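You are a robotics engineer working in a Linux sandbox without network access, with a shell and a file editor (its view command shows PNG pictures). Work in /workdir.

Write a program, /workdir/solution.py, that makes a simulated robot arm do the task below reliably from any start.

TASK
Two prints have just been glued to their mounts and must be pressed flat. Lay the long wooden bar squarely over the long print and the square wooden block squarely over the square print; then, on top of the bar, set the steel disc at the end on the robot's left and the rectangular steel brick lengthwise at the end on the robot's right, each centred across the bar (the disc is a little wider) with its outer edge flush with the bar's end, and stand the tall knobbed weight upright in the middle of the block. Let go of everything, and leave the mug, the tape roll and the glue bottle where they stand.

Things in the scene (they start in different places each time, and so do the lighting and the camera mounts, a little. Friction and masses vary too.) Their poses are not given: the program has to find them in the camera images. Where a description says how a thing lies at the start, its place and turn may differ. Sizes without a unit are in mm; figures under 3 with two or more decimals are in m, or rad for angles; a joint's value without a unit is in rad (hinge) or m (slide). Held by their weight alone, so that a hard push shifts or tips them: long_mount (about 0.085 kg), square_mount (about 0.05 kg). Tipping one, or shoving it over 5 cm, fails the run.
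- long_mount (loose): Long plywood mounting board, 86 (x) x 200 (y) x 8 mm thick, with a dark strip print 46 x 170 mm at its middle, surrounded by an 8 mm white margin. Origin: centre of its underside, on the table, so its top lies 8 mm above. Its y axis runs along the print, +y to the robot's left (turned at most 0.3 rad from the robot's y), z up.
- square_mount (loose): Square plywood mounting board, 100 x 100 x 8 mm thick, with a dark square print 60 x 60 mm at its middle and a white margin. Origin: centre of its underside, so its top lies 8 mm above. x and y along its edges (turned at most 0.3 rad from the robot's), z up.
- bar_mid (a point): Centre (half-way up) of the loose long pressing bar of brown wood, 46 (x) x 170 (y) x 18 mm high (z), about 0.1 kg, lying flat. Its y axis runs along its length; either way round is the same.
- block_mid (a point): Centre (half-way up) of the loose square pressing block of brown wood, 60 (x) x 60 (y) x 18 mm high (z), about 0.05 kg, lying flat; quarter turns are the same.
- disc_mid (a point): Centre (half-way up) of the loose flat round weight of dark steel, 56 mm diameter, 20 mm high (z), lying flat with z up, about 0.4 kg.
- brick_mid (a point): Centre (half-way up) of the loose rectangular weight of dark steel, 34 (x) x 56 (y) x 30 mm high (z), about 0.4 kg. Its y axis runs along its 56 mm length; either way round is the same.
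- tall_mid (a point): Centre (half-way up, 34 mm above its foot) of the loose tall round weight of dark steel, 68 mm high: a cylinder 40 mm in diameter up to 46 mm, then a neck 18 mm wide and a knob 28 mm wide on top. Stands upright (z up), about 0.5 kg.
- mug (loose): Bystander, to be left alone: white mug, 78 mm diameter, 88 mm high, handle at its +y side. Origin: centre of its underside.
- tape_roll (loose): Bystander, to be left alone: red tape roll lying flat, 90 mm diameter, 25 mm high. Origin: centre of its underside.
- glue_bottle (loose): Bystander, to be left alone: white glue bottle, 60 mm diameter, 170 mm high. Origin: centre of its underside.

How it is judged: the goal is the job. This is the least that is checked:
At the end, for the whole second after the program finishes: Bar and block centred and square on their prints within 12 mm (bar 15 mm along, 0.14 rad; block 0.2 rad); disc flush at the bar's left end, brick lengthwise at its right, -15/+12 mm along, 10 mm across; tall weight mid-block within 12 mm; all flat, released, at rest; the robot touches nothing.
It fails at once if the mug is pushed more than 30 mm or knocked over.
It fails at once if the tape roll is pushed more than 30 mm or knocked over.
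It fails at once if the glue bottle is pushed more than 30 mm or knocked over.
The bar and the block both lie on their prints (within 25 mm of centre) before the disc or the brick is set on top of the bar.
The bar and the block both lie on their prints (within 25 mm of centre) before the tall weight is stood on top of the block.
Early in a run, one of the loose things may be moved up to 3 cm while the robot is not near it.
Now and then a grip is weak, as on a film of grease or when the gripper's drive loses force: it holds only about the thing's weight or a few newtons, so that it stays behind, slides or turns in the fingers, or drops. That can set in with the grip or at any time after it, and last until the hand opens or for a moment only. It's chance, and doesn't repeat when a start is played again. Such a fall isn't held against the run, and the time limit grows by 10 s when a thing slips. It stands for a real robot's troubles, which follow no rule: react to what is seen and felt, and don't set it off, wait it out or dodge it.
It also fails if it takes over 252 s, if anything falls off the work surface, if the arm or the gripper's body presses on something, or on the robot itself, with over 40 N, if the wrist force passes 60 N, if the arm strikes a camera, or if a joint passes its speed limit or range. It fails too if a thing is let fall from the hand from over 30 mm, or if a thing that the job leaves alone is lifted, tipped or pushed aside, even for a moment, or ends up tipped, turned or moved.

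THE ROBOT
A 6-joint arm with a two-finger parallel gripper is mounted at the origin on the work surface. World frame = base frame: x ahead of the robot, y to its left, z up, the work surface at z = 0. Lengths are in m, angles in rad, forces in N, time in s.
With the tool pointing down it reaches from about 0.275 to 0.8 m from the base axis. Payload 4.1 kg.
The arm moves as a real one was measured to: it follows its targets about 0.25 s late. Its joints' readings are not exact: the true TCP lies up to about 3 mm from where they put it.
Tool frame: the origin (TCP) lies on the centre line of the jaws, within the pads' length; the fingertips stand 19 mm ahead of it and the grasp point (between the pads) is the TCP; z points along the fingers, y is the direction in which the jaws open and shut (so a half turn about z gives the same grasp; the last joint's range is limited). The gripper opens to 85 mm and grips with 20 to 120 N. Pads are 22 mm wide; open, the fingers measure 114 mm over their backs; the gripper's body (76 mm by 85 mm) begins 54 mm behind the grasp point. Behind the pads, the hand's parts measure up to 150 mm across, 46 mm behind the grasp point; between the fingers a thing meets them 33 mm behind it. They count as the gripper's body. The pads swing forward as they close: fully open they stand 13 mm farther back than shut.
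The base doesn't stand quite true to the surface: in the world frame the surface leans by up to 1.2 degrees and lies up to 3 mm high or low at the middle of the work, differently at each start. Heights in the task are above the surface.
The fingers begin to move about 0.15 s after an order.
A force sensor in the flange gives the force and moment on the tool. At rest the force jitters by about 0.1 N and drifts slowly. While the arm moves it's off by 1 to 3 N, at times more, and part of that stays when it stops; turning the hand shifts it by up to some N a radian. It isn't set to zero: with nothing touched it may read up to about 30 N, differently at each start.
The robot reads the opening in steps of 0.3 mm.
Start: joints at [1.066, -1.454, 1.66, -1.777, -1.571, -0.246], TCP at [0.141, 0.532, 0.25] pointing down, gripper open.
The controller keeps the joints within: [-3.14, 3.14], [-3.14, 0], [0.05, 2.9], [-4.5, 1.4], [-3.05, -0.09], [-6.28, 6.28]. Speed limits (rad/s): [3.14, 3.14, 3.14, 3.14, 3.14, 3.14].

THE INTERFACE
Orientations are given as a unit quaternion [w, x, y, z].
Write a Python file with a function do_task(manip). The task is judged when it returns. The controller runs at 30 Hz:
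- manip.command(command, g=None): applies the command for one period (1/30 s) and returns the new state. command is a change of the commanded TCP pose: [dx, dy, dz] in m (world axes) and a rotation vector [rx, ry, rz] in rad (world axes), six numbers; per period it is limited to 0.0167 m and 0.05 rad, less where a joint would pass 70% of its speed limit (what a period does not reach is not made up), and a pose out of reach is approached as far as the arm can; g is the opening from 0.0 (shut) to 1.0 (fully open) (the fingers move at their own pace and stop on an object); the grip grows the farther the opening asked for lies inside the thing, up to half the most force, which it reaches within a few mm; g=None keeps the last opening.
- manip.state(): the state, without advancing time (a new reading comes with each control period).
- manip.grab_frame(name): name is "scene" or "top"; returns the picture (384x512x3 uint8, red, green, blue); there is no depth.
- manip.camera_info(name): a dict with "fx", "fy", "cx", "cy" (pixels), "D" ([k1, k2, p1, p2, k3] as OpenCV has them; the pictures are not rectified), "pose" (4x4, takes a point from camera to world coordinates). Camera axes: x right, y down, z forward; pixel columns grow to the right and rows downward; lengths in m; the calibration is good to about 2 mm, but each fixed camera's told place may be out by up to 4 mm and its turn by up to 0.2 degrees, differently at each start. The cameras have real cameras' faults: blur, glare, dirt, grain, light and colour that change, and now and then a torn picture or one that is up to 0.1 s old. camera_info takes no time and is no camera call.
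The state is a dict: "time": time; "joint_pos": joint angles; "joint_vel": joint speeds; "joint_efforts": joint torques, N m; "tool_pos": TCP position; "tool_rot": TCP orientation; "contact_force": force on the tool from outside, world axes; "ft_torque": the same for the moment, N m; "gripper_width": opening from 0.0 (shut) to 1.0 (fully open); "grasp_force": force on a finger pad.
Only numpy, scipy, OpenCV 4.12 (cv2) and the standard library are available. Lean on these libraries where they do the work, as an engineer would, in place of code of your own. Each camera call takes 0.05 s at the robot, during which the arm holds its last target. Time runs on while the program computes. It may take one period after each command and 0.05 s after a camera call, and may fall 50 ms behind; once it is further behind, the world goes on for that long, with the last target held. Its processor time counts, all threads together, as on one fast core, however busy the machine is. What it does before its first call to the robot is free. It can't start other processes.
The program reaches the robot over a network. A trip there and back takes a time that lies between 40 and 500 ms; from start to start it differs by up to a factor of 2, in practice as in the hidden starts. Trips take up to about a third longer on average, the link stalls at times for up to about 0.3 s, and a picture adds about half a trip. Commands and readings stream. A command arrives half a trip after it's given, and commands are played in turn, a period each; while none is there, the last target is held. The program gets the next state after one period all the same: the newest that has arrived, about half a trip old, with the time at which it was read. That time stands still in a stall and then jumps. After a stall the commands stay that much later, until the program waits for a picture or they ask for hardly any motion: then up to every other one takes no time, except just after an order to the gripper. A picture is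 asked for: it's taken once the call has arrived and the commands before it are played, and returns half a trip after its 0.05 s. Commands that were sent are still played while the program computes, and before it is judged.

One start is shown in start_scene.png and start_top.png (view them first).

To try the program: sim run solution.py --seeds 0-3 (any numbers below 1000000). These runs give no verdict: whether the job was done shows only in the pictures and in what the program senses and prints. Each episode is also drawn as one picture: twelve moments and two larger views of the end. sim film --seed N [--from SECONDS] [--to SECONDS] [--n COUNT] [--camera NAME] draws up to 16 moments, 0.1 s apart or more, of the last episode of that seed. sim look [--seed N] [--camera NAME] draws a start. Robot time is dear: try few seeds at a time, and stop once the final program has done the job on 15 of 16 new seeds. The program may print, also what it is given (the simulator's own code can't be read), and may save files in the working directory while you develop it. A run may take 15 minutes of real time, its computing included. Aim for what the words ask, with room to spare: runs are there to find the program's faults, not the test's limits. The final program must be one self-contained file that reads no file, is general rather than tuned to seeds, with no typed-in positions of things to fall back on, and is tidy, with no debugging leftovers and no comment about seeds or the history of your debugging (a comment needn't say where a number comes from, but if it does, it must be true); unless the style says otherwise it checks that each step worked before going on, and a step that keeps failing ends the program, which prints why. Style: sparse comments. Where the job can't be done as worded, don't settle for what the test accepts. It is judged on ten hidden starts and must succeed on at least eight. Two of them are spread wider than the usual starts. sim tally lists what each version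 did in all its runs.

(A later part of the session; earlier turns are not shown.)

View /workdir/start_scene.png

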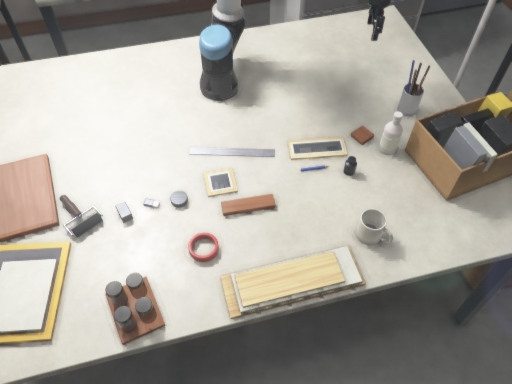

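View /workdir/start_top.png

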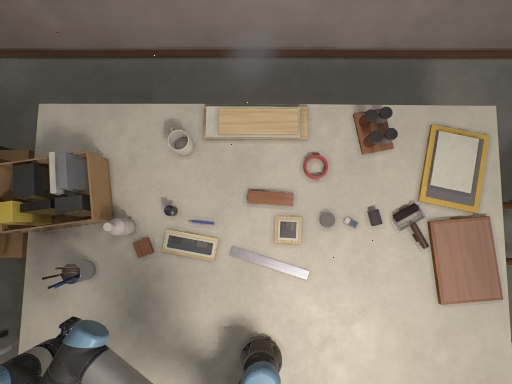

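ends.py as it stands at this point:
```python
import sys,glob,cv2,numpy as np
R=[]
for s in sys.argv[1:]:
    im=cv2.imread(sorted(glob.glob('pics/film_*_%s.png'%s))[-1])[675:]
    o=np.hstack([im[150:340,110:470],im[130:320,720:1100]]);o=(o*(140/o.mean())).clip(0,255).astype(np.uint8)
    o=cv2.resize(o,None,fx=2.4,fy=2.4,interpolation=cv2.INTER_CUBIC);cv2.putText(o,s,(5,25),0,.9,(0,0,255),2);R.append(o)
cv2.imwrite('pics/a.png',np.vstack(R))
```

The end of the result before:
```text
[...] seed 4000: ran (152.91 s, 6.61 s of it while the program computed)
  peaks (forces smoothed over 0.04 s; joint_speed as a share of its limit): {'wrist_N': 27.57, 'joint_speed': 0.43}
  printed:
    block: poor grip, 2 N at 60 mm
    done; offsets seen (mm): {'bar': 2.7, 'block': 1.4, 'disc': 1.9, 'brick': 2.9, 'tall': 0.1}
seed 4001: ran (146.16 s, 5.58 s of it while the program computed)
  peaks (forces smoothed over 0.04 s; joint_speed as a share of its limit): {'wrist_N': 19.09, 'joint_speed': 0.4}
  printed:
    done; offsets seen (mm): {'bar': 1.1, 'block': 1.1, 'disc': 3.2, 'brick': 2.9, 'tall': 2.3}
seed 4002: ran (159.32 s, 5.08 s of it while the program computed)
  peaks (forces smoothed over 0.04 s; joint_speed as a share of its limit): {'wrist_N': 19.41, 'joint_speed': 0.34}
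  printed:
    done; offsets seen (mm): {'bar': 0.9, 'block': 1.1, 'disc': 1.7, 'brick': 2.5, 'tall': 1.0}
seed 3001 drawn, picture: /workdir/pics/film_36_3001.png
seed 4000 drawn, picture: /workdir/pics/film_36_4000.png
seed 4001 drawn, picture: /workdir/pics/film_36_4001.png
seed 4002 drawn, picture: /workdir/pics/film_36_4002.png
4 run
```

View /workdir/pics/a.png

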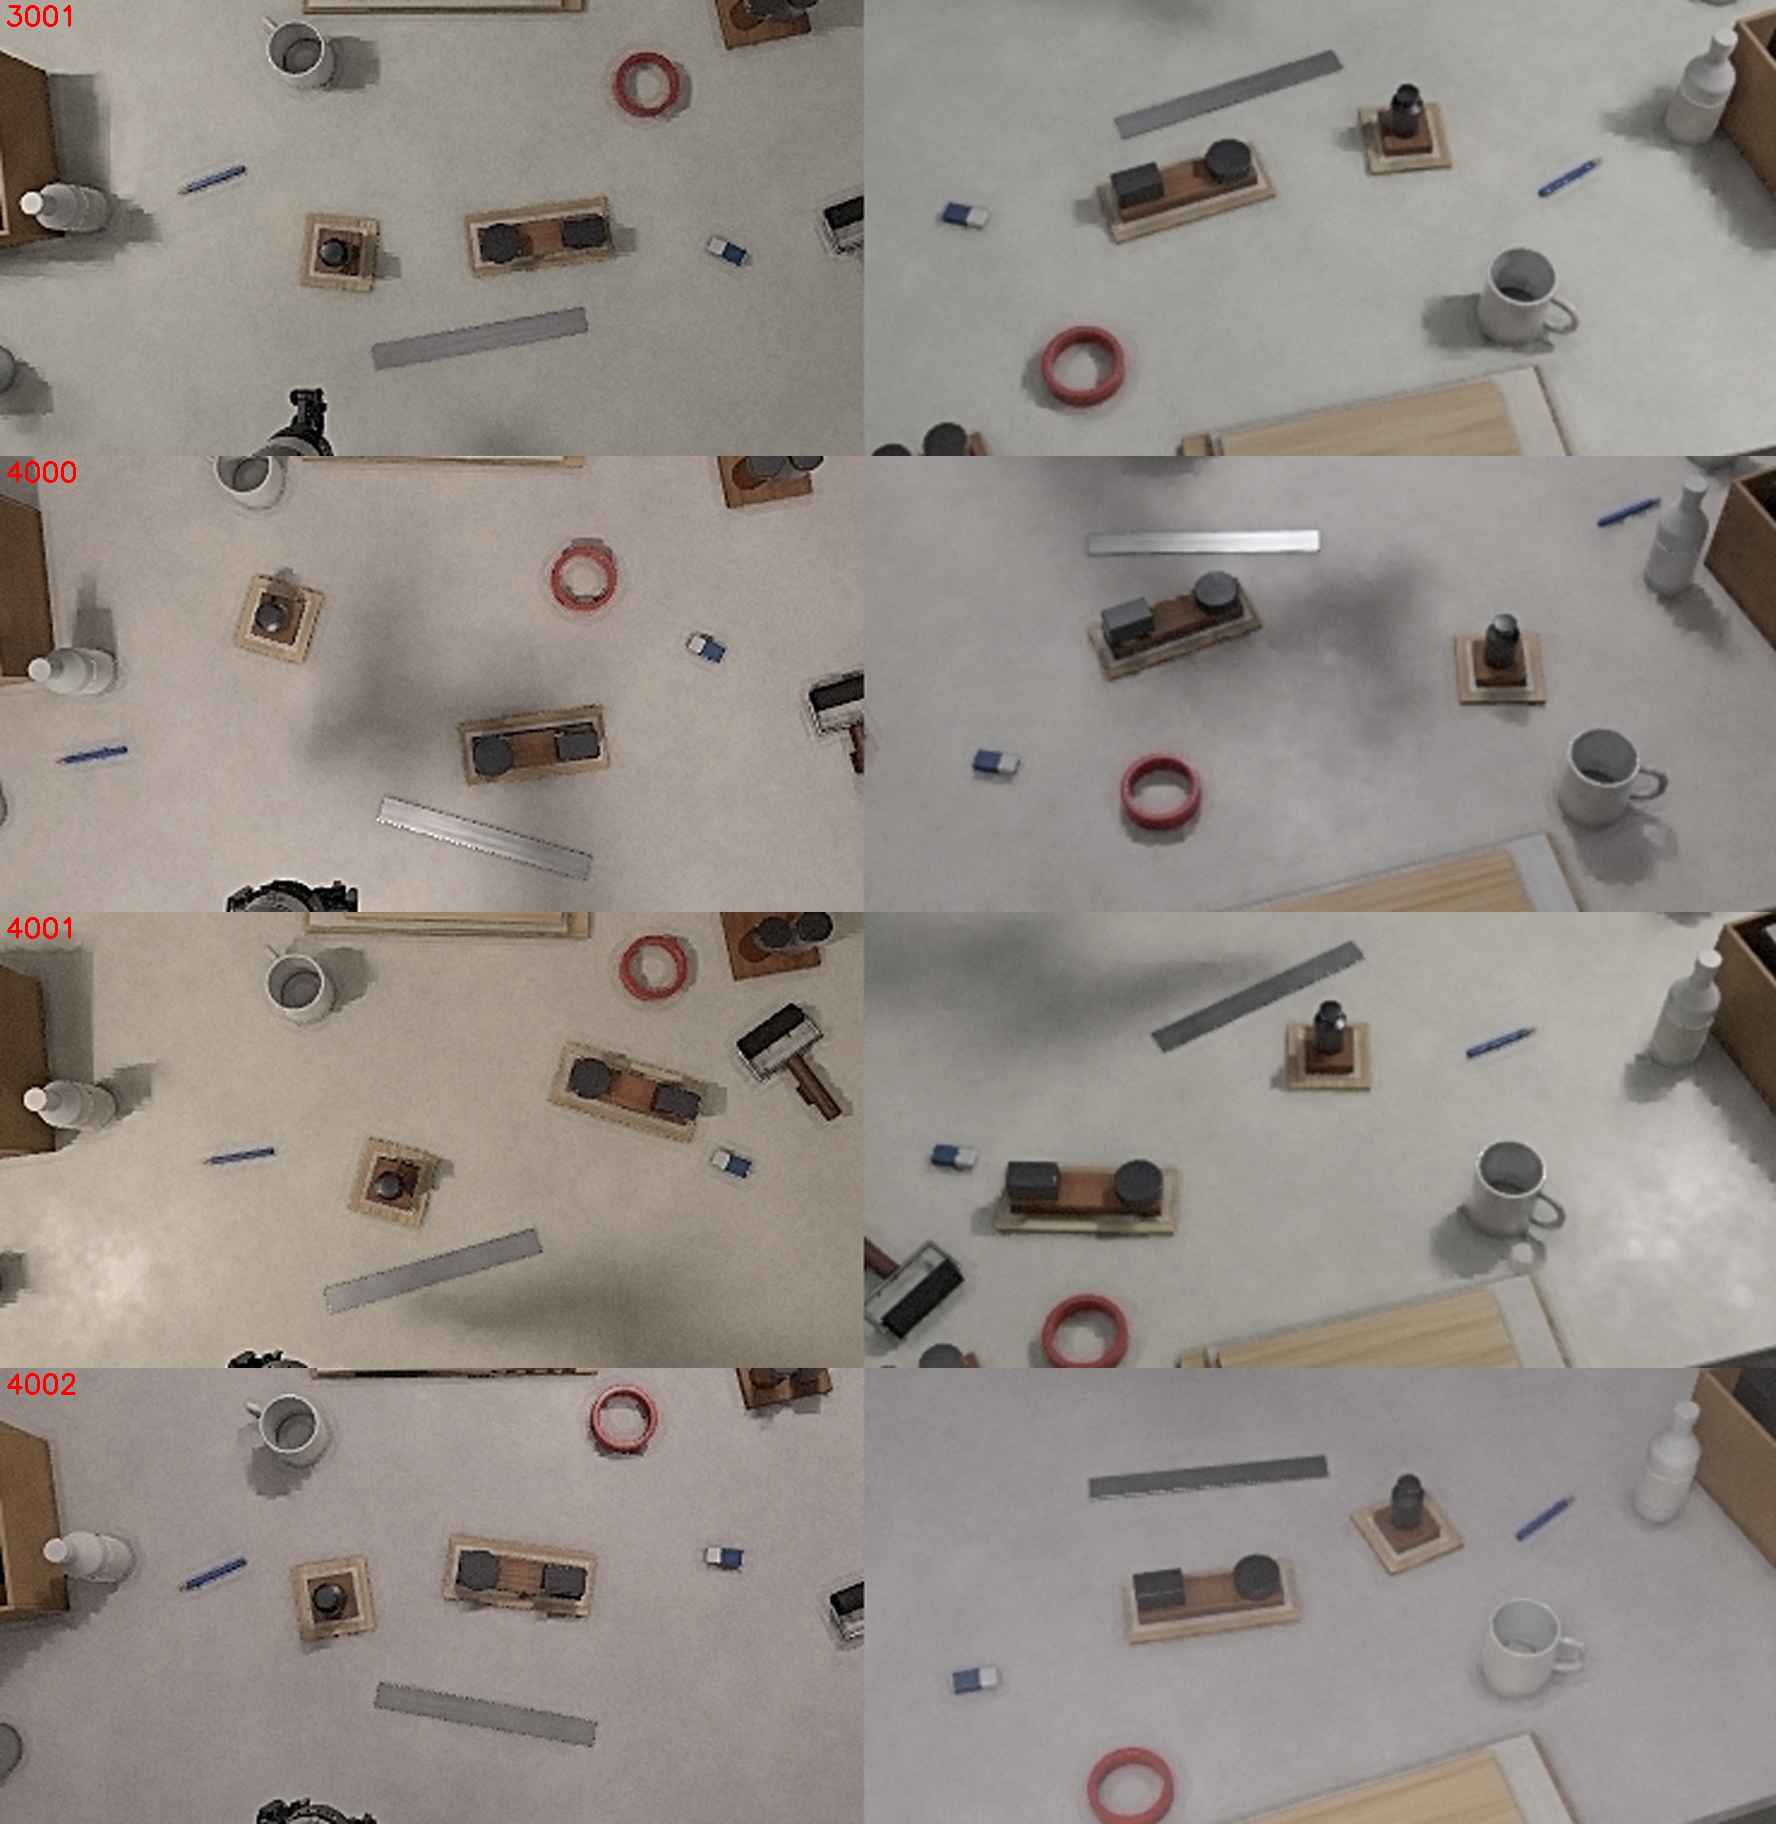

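```bash
cd /workdir; sim run solution.py --seeds 4003-4006; python3 ends.py 4003 4004 4005 4006
```

View /workdir/pics/a.png

```text
seed 4003: ran (132.26 s, 6.21 s of it while the program computed)
  peaks (forces smoothed over 0.04 s; joint_speed as a share of its limit): {'wrist_N': 13.58, 'joint_speed': 0.35}
  printed:
    done; offsets seen (mm): {'bar': 3.9, 'block': 2.6, 'disc': 2.3, 'brick': 1.3, 'tall': 2.5}
seed 4004: ran (157.0 s, 6.11 s of it while the program computed)
  peaks (forces smoothed over 0.04 s; joint_speed as a share of its limit): {'wrist_N': 17.62, 'joint_speed': 0.47}
  printed:
    bar: something seems to have moved, looking again
    bar: poor grip, 2 N at 46 mm
    done; offsets seen (mm): {'bar': 3.2, 'block': 3.0, 'disc': 1.0, 'brick': 3.4, 'tall': 2.9}
seed 4005: ran (123.47 s, 4.88 s of it while the program computed)
  peaks (forces smoothed over 0.04 s; joint_speed as a share of its limit): {'wrist_N': 22.73, 'joint_speed': 0.43}
  printed:
    done; offsets seen (mm): {'bar': 3.4, 'block': 2.6, 'disc': 1.8, 'brick': 2.0, 'tall': 2.5}
seed 4006: ran (135.52 s, 5.38 s of it while the program computed)
  peaks (forces smoothed over 0.04 s; joint_speed as a share of its limit): {'wrist_N': 22.6, 'joint_speed': 0.37}
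  printed:
    done; offsets seen (mm): {'bar': 3.2, 'block': 1.0, 'disc': 2.8, 'brick': 1.8, 'tall': 0.9}
seed 4003 drawn, picture: /workdir/pics/film_40_4003.png
seed 4004 drawn, picture: /workdir/pics/film_40_4004.png
seed 4005 drawn, picture: /workdir/pics/film_40_4005.png
seed 4006 drawn, picture: /workdir/pics/film_40_4006.png
4 run
```

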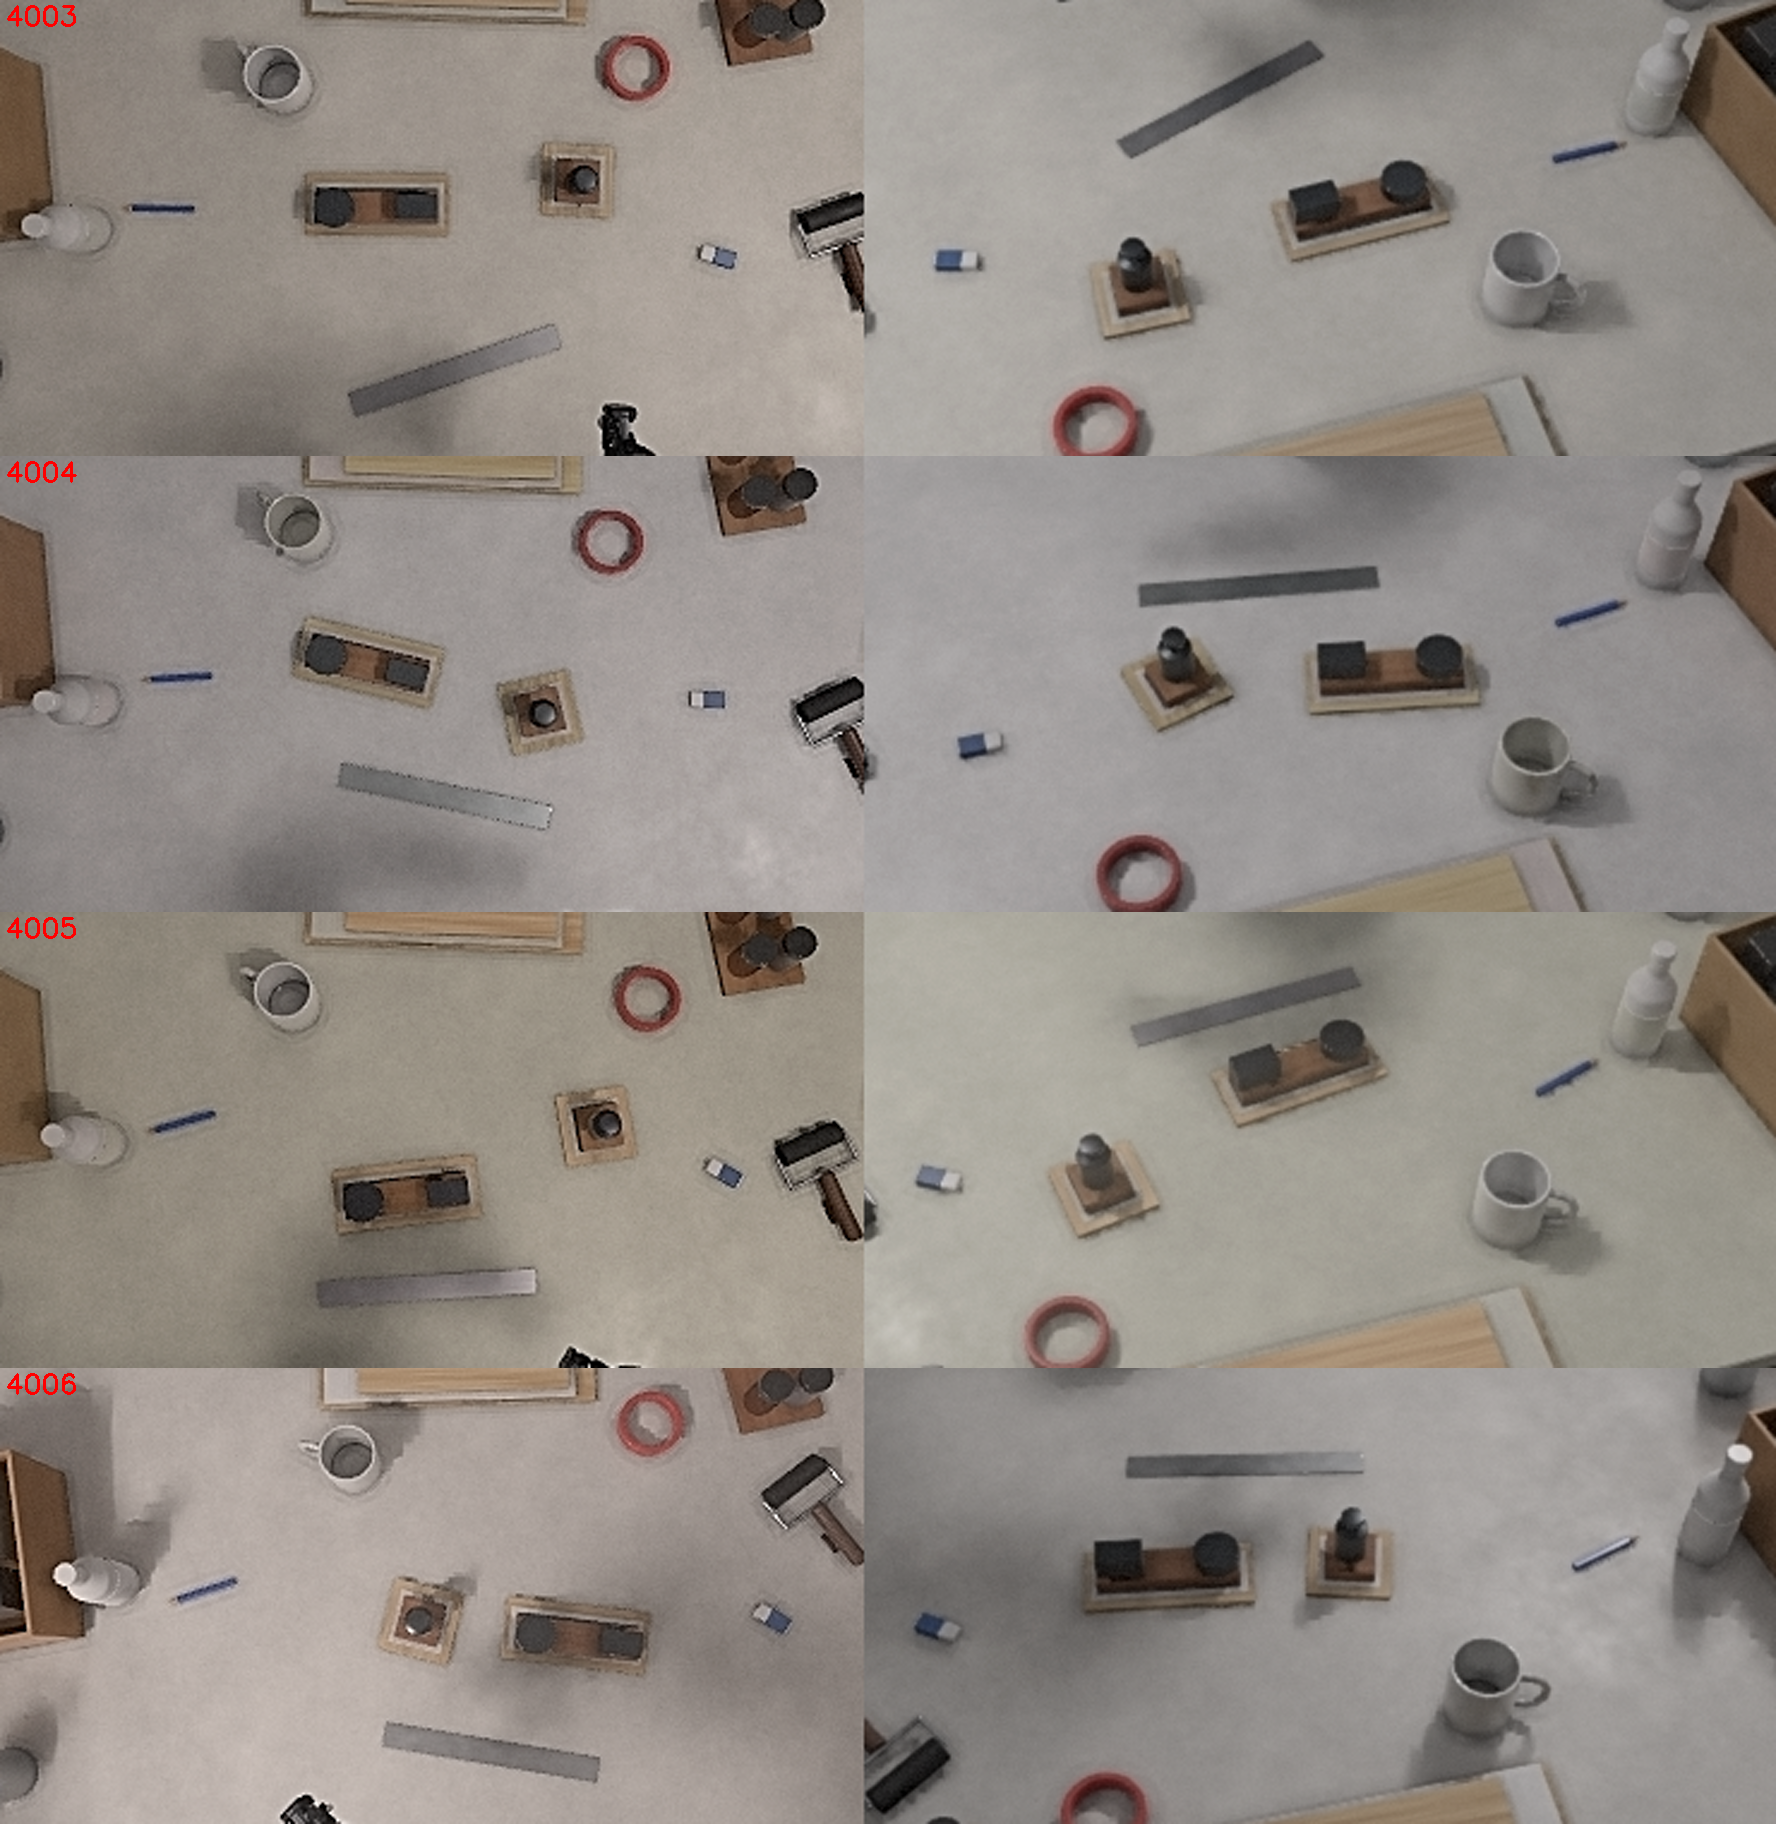

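```bash
cd /workdir; sim run solution.py --seeds 4007-4010; python3 ends.py 4007 4008 4009 4010
```

View /workdir/pics/a.png

```text
seed 4007: ran (126.37 s, 5.26 s of it while the program computed)
  peaks (forces smoothed over 0.04 s; joint_speed as a share of its limit): {'wrist_N': 21.71, 'joint_speed': 0.47}
  printed:
    done; offsets seen (mm): {'bar': 1.5, 'block': 1.3, 'disc': 0.8, 'brick': 2.1, 'tall': 1.3}
seed 4008: ran (125.82 s, 5.63 s of it while the program computed)
  peaks (forces smoothed over 0.04 s; joint_speed as a share of its limit): {'wrist_N': 22.39, 'joint_speed': 0.4}
  printed:
    done; offsets seen (mm): {'bar': 2.3, 'block': 0.8, 'disc': 1.9, 'brick': 1.9, 'tall': 0.8}
seed 4009: ran (144.71 s, 5.64 s of it while the program computed)
  peaks (forces smoothed over 0.04 s; joint_speed as a share of its limit): {'wrist_N': 20.97, 'joint_speed': 0.41}
  printed:
    bar: something seems to have moved, looking again
    done; offsets seen (mm): {'bar': 1.5, 'block': 1.1, 'disc': 1.9, 'brick': 3.6, 'tall': 1.3}
seed 4010: ran (128.62 s, 6.17 s of it while the program computed)
  peaks (forces smoothed over 0.04 s; joint_speed as a share of its limit): {'wrist_N': 19.78, 'joint_speed': 0.38}
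  printed:
    block: poor grip, 1 N at 60 mm
    done; offsets seen (mm): {'bar': 1.6, 'block': 1.7, 'disc': 1.8, 'brick': 2.5, 'tall': 2.2}
seed 4007 drawn, picture: /workdir/pics/film_44_4007.png
seed 4008 drawn, picture: /workdir/pics/film_44_4008.png
seed 4009 drawn, picture: /workdir/pics/film_44_4009.png
seed 4010 drawn, picture: /workdir/pics/film_44_4010.png
4 run
```

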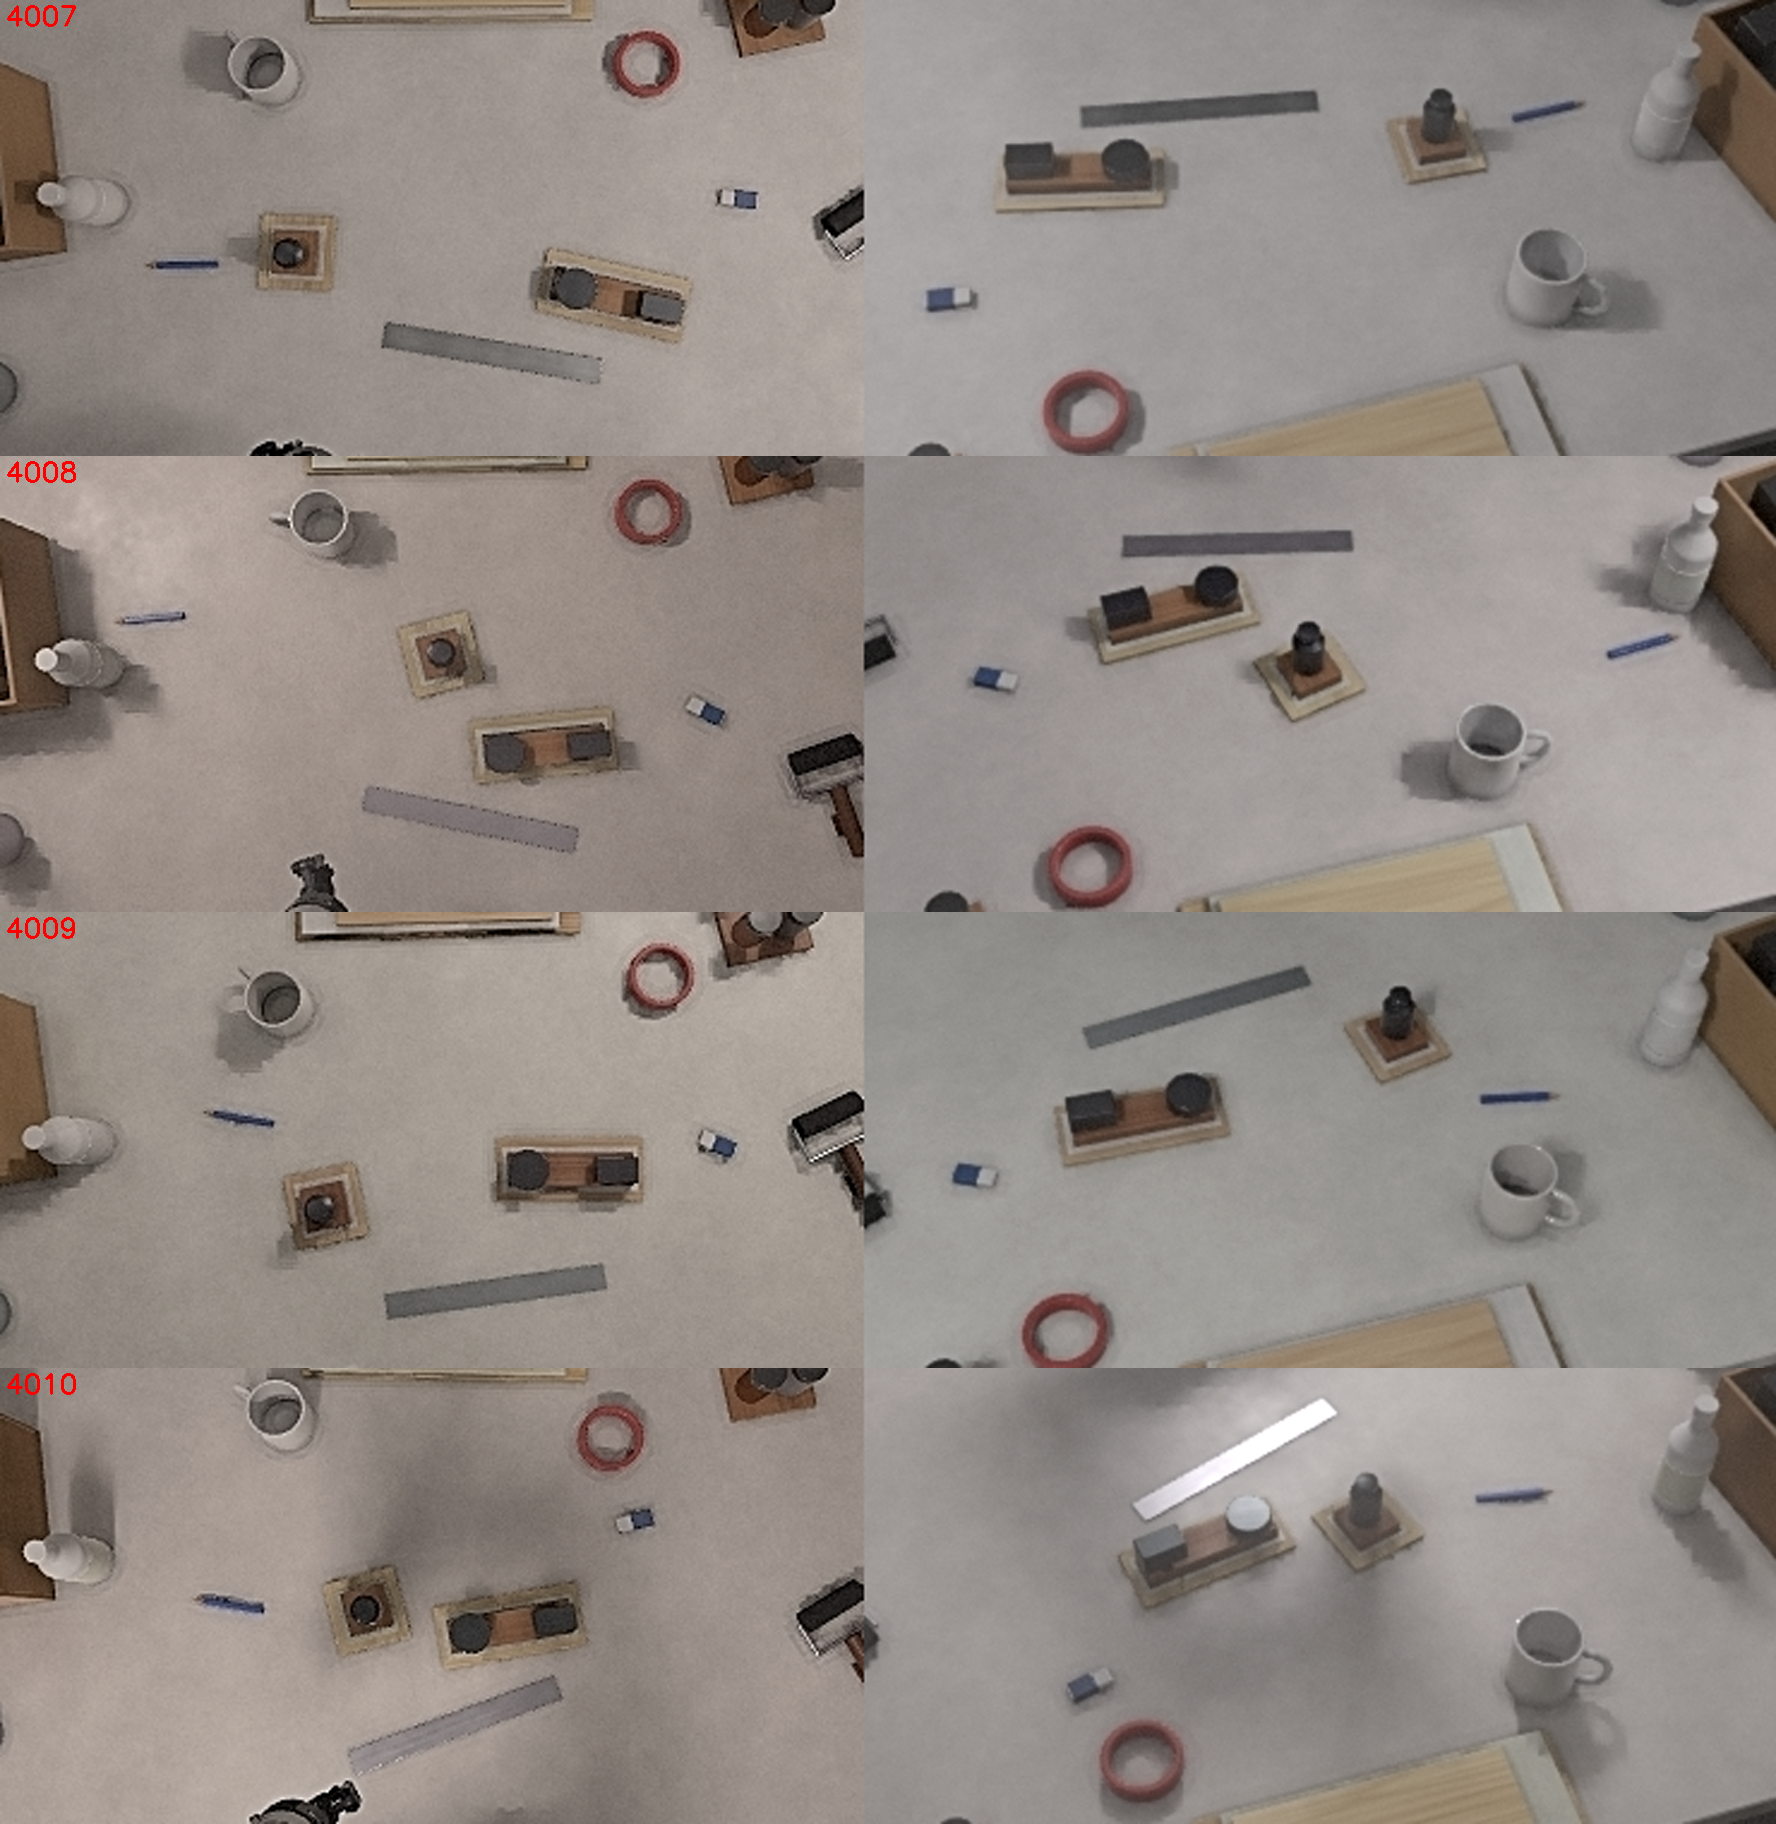

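```bash
cd /workdir; sim run solution.py --seeds 4011-4015; python3 ends.py 4011 4012 4013 4014 4015; md5sum solution.py; sim tally
```

View /workdir/pics/a.png

```text
seed 4011: ran (140.28 s, 5.06 s of it while the program computed)
  peaks (forces smoothed over 0.04 s; joint_speed as a share of its limit): {'wrist_N': 19.56, 'joint_speed': 0.44}
  printed:
    bar: something seems to have moved, looking again
    done; offsets seen (mm): {'bar': 0.9, 'block': 2.0, 'disc': 1.7, 'brick': 2.7, 'tall': 3.5}
seed 4012: ran (139.88 s, 5.47 s of it while the program computed)
  peaks (forces smoothed over 0.04 s; joint_speed as a share of its limit): {'wrist_N': 24.55, 'joint_speed': 0.41}
  printed:
    done; offsets seen (mm): {'bar': 1.1, 'block': 1.4, 'disc': 1.9, 'brick': 3.3, 'tall': 0.8}
seed 4013: ran (140.37 s, 4.24 s of it while the program computed)
  peaks (forces smoothed over 0.04 s; joint_speed as a share of its limit): {'wrist_N': 18.88, 'joint_speed': 0.38}
  printed:
    done; offsets seen (mm): {'bar': 2.4, 'block': 1.3, 'disc': 2.3, 'brick': 2.0, 'tall': 0.6}
seed 4014: ran (138.21 s, 4.74 s of it while the program computed)
  peaks (forces smoothed over 0.04 s; joint_speed as a share of its limit): {'wrist_N': 17.49, 'joint_speed': 0.41}
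  printed:
    bar: something seems to have moved, looking again
    done; offsets seen (mm): {'bar': 0.5, 'block': 0.9, 'disc': 0.6, 'brick': 1.9, 'tall': 0.7}
seed 4015: ran (128.47 s, 4.08 s of it while the program computed)
  peaks (forces smoothed over 0.04 s; joint_speed as a share of its limit): {'wrist_N': 18.89, 'joint_speed': 0.42}
  printed:
    done; offsets seen (mm): {'bar': 2.9, 'block': 1.5, 'disc': 1.5, 'brick': 2.1, 'tall': 1.0}
seed 4011 drawn, picture: /workdir/pics/film_49_4011.png
seed 4012 drawn, picture: /workdir/pics/film_49_4012.png
seed 4013 drawn, picture: /workdir/pics/film_49_4013.png
seed 4014 drawn, picture: /workdir/pics/film_49_4014.png
seed 4015 drawn, picture: /workdir/pics/film_49_4015.png
5 run
fbe80215a28485f6433860bd9c67f7cd  solution.py
version 1, probe.py: 8 runs, on seeds 0-7; peak wrist force 0 N, highest fall 0 mm, largest shift of a thing to be left alone 0 mm
version 2, e1.py: 1 runs, on seeds 5; peak wrist force 57 N, highest fall 0 mm, largest shift of a thing to be left alone 0 mm
version 3, dev.py: 2 runs, on seeds 2,5; peak wrist force 61 N, highest fall 0 mm, largest shift of a thing to be left alone 0 mm
version 4, dev.py: 4 runs, on seeds 4-7; peak wrist force 36 N, highest fall 35 mm, largest shift of a thing to be left alone 0 mm
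version 5, devA.py: 1 runs, on seeds 6; peak wrist force 25 N, highest fall 0 mm, largest shift of a thing to be left alone 0 mm
version 6, devB.py: 1 runs, on seeds 0; peak wrist force 37 N, highest fall 3 mm, largest shift of a thing to be left alone 0 mm
version 7, devA.py: 1 runs, on seeds 1; peak wrist force 16 N, highest fall 0 mm, largest shift of a thing to be left alone 0 mm
version 8, solution.py: 8 runs, on seeds 2000-2007; peak wrist force 41 N, highest fall 0 mm, largest shift of a thing to be left alone 0 mm
version 9, dev.py: 1 runs, on seeds 2006; peak wrist force 38 N, highest fall 0 mm, largest shift of a thing to be left alone 0 mm
version 10, solution.py: 4 runs, on seeds 3000-3003; peak wrist force 60 N, highest fall 0 mm, largest shift of a thing to be left alone 5 mm
version 11, probe.py: 1 runs, on seeds 3001; peak wrist force 0 N, highest fall 0 mm, largest shift of a thing to be left alone 0 mm
version 12, solution.py as it stands: 17 runs, on seeds 3001,4000-4015; peak wrist force 28 N, highest fall 0 mm, largest shift of a thing to be left alone 0 mm
```

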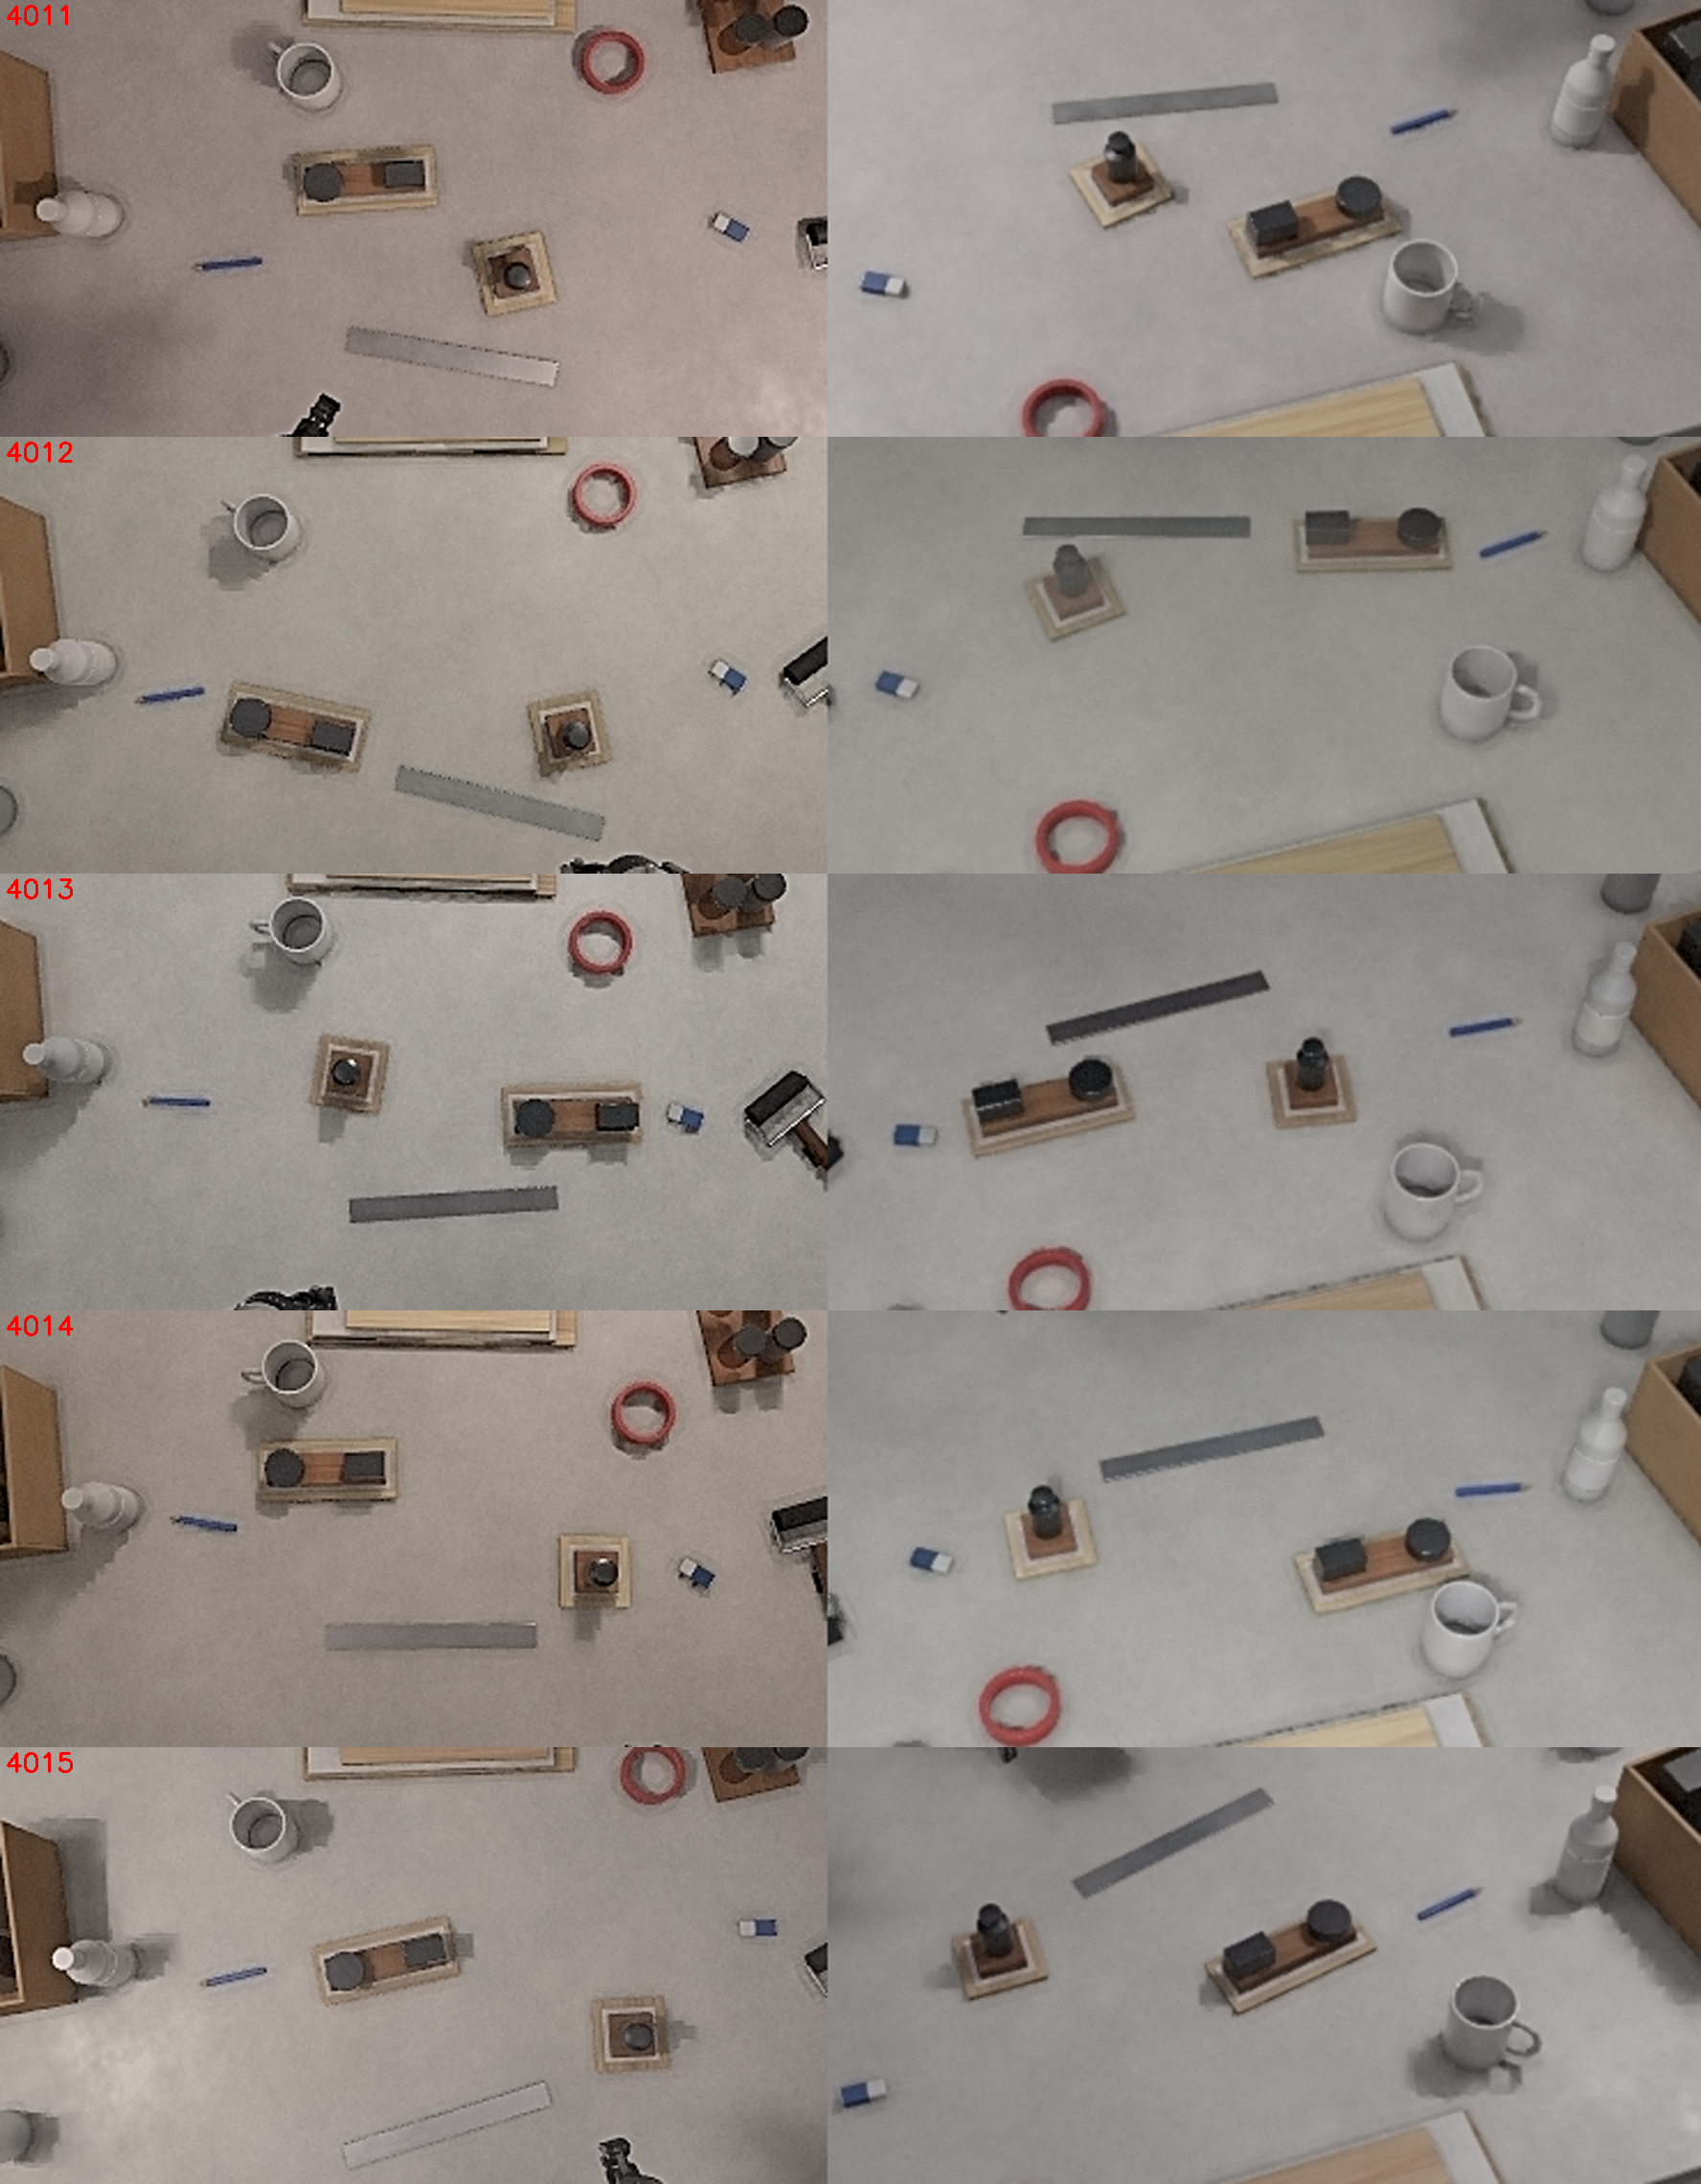

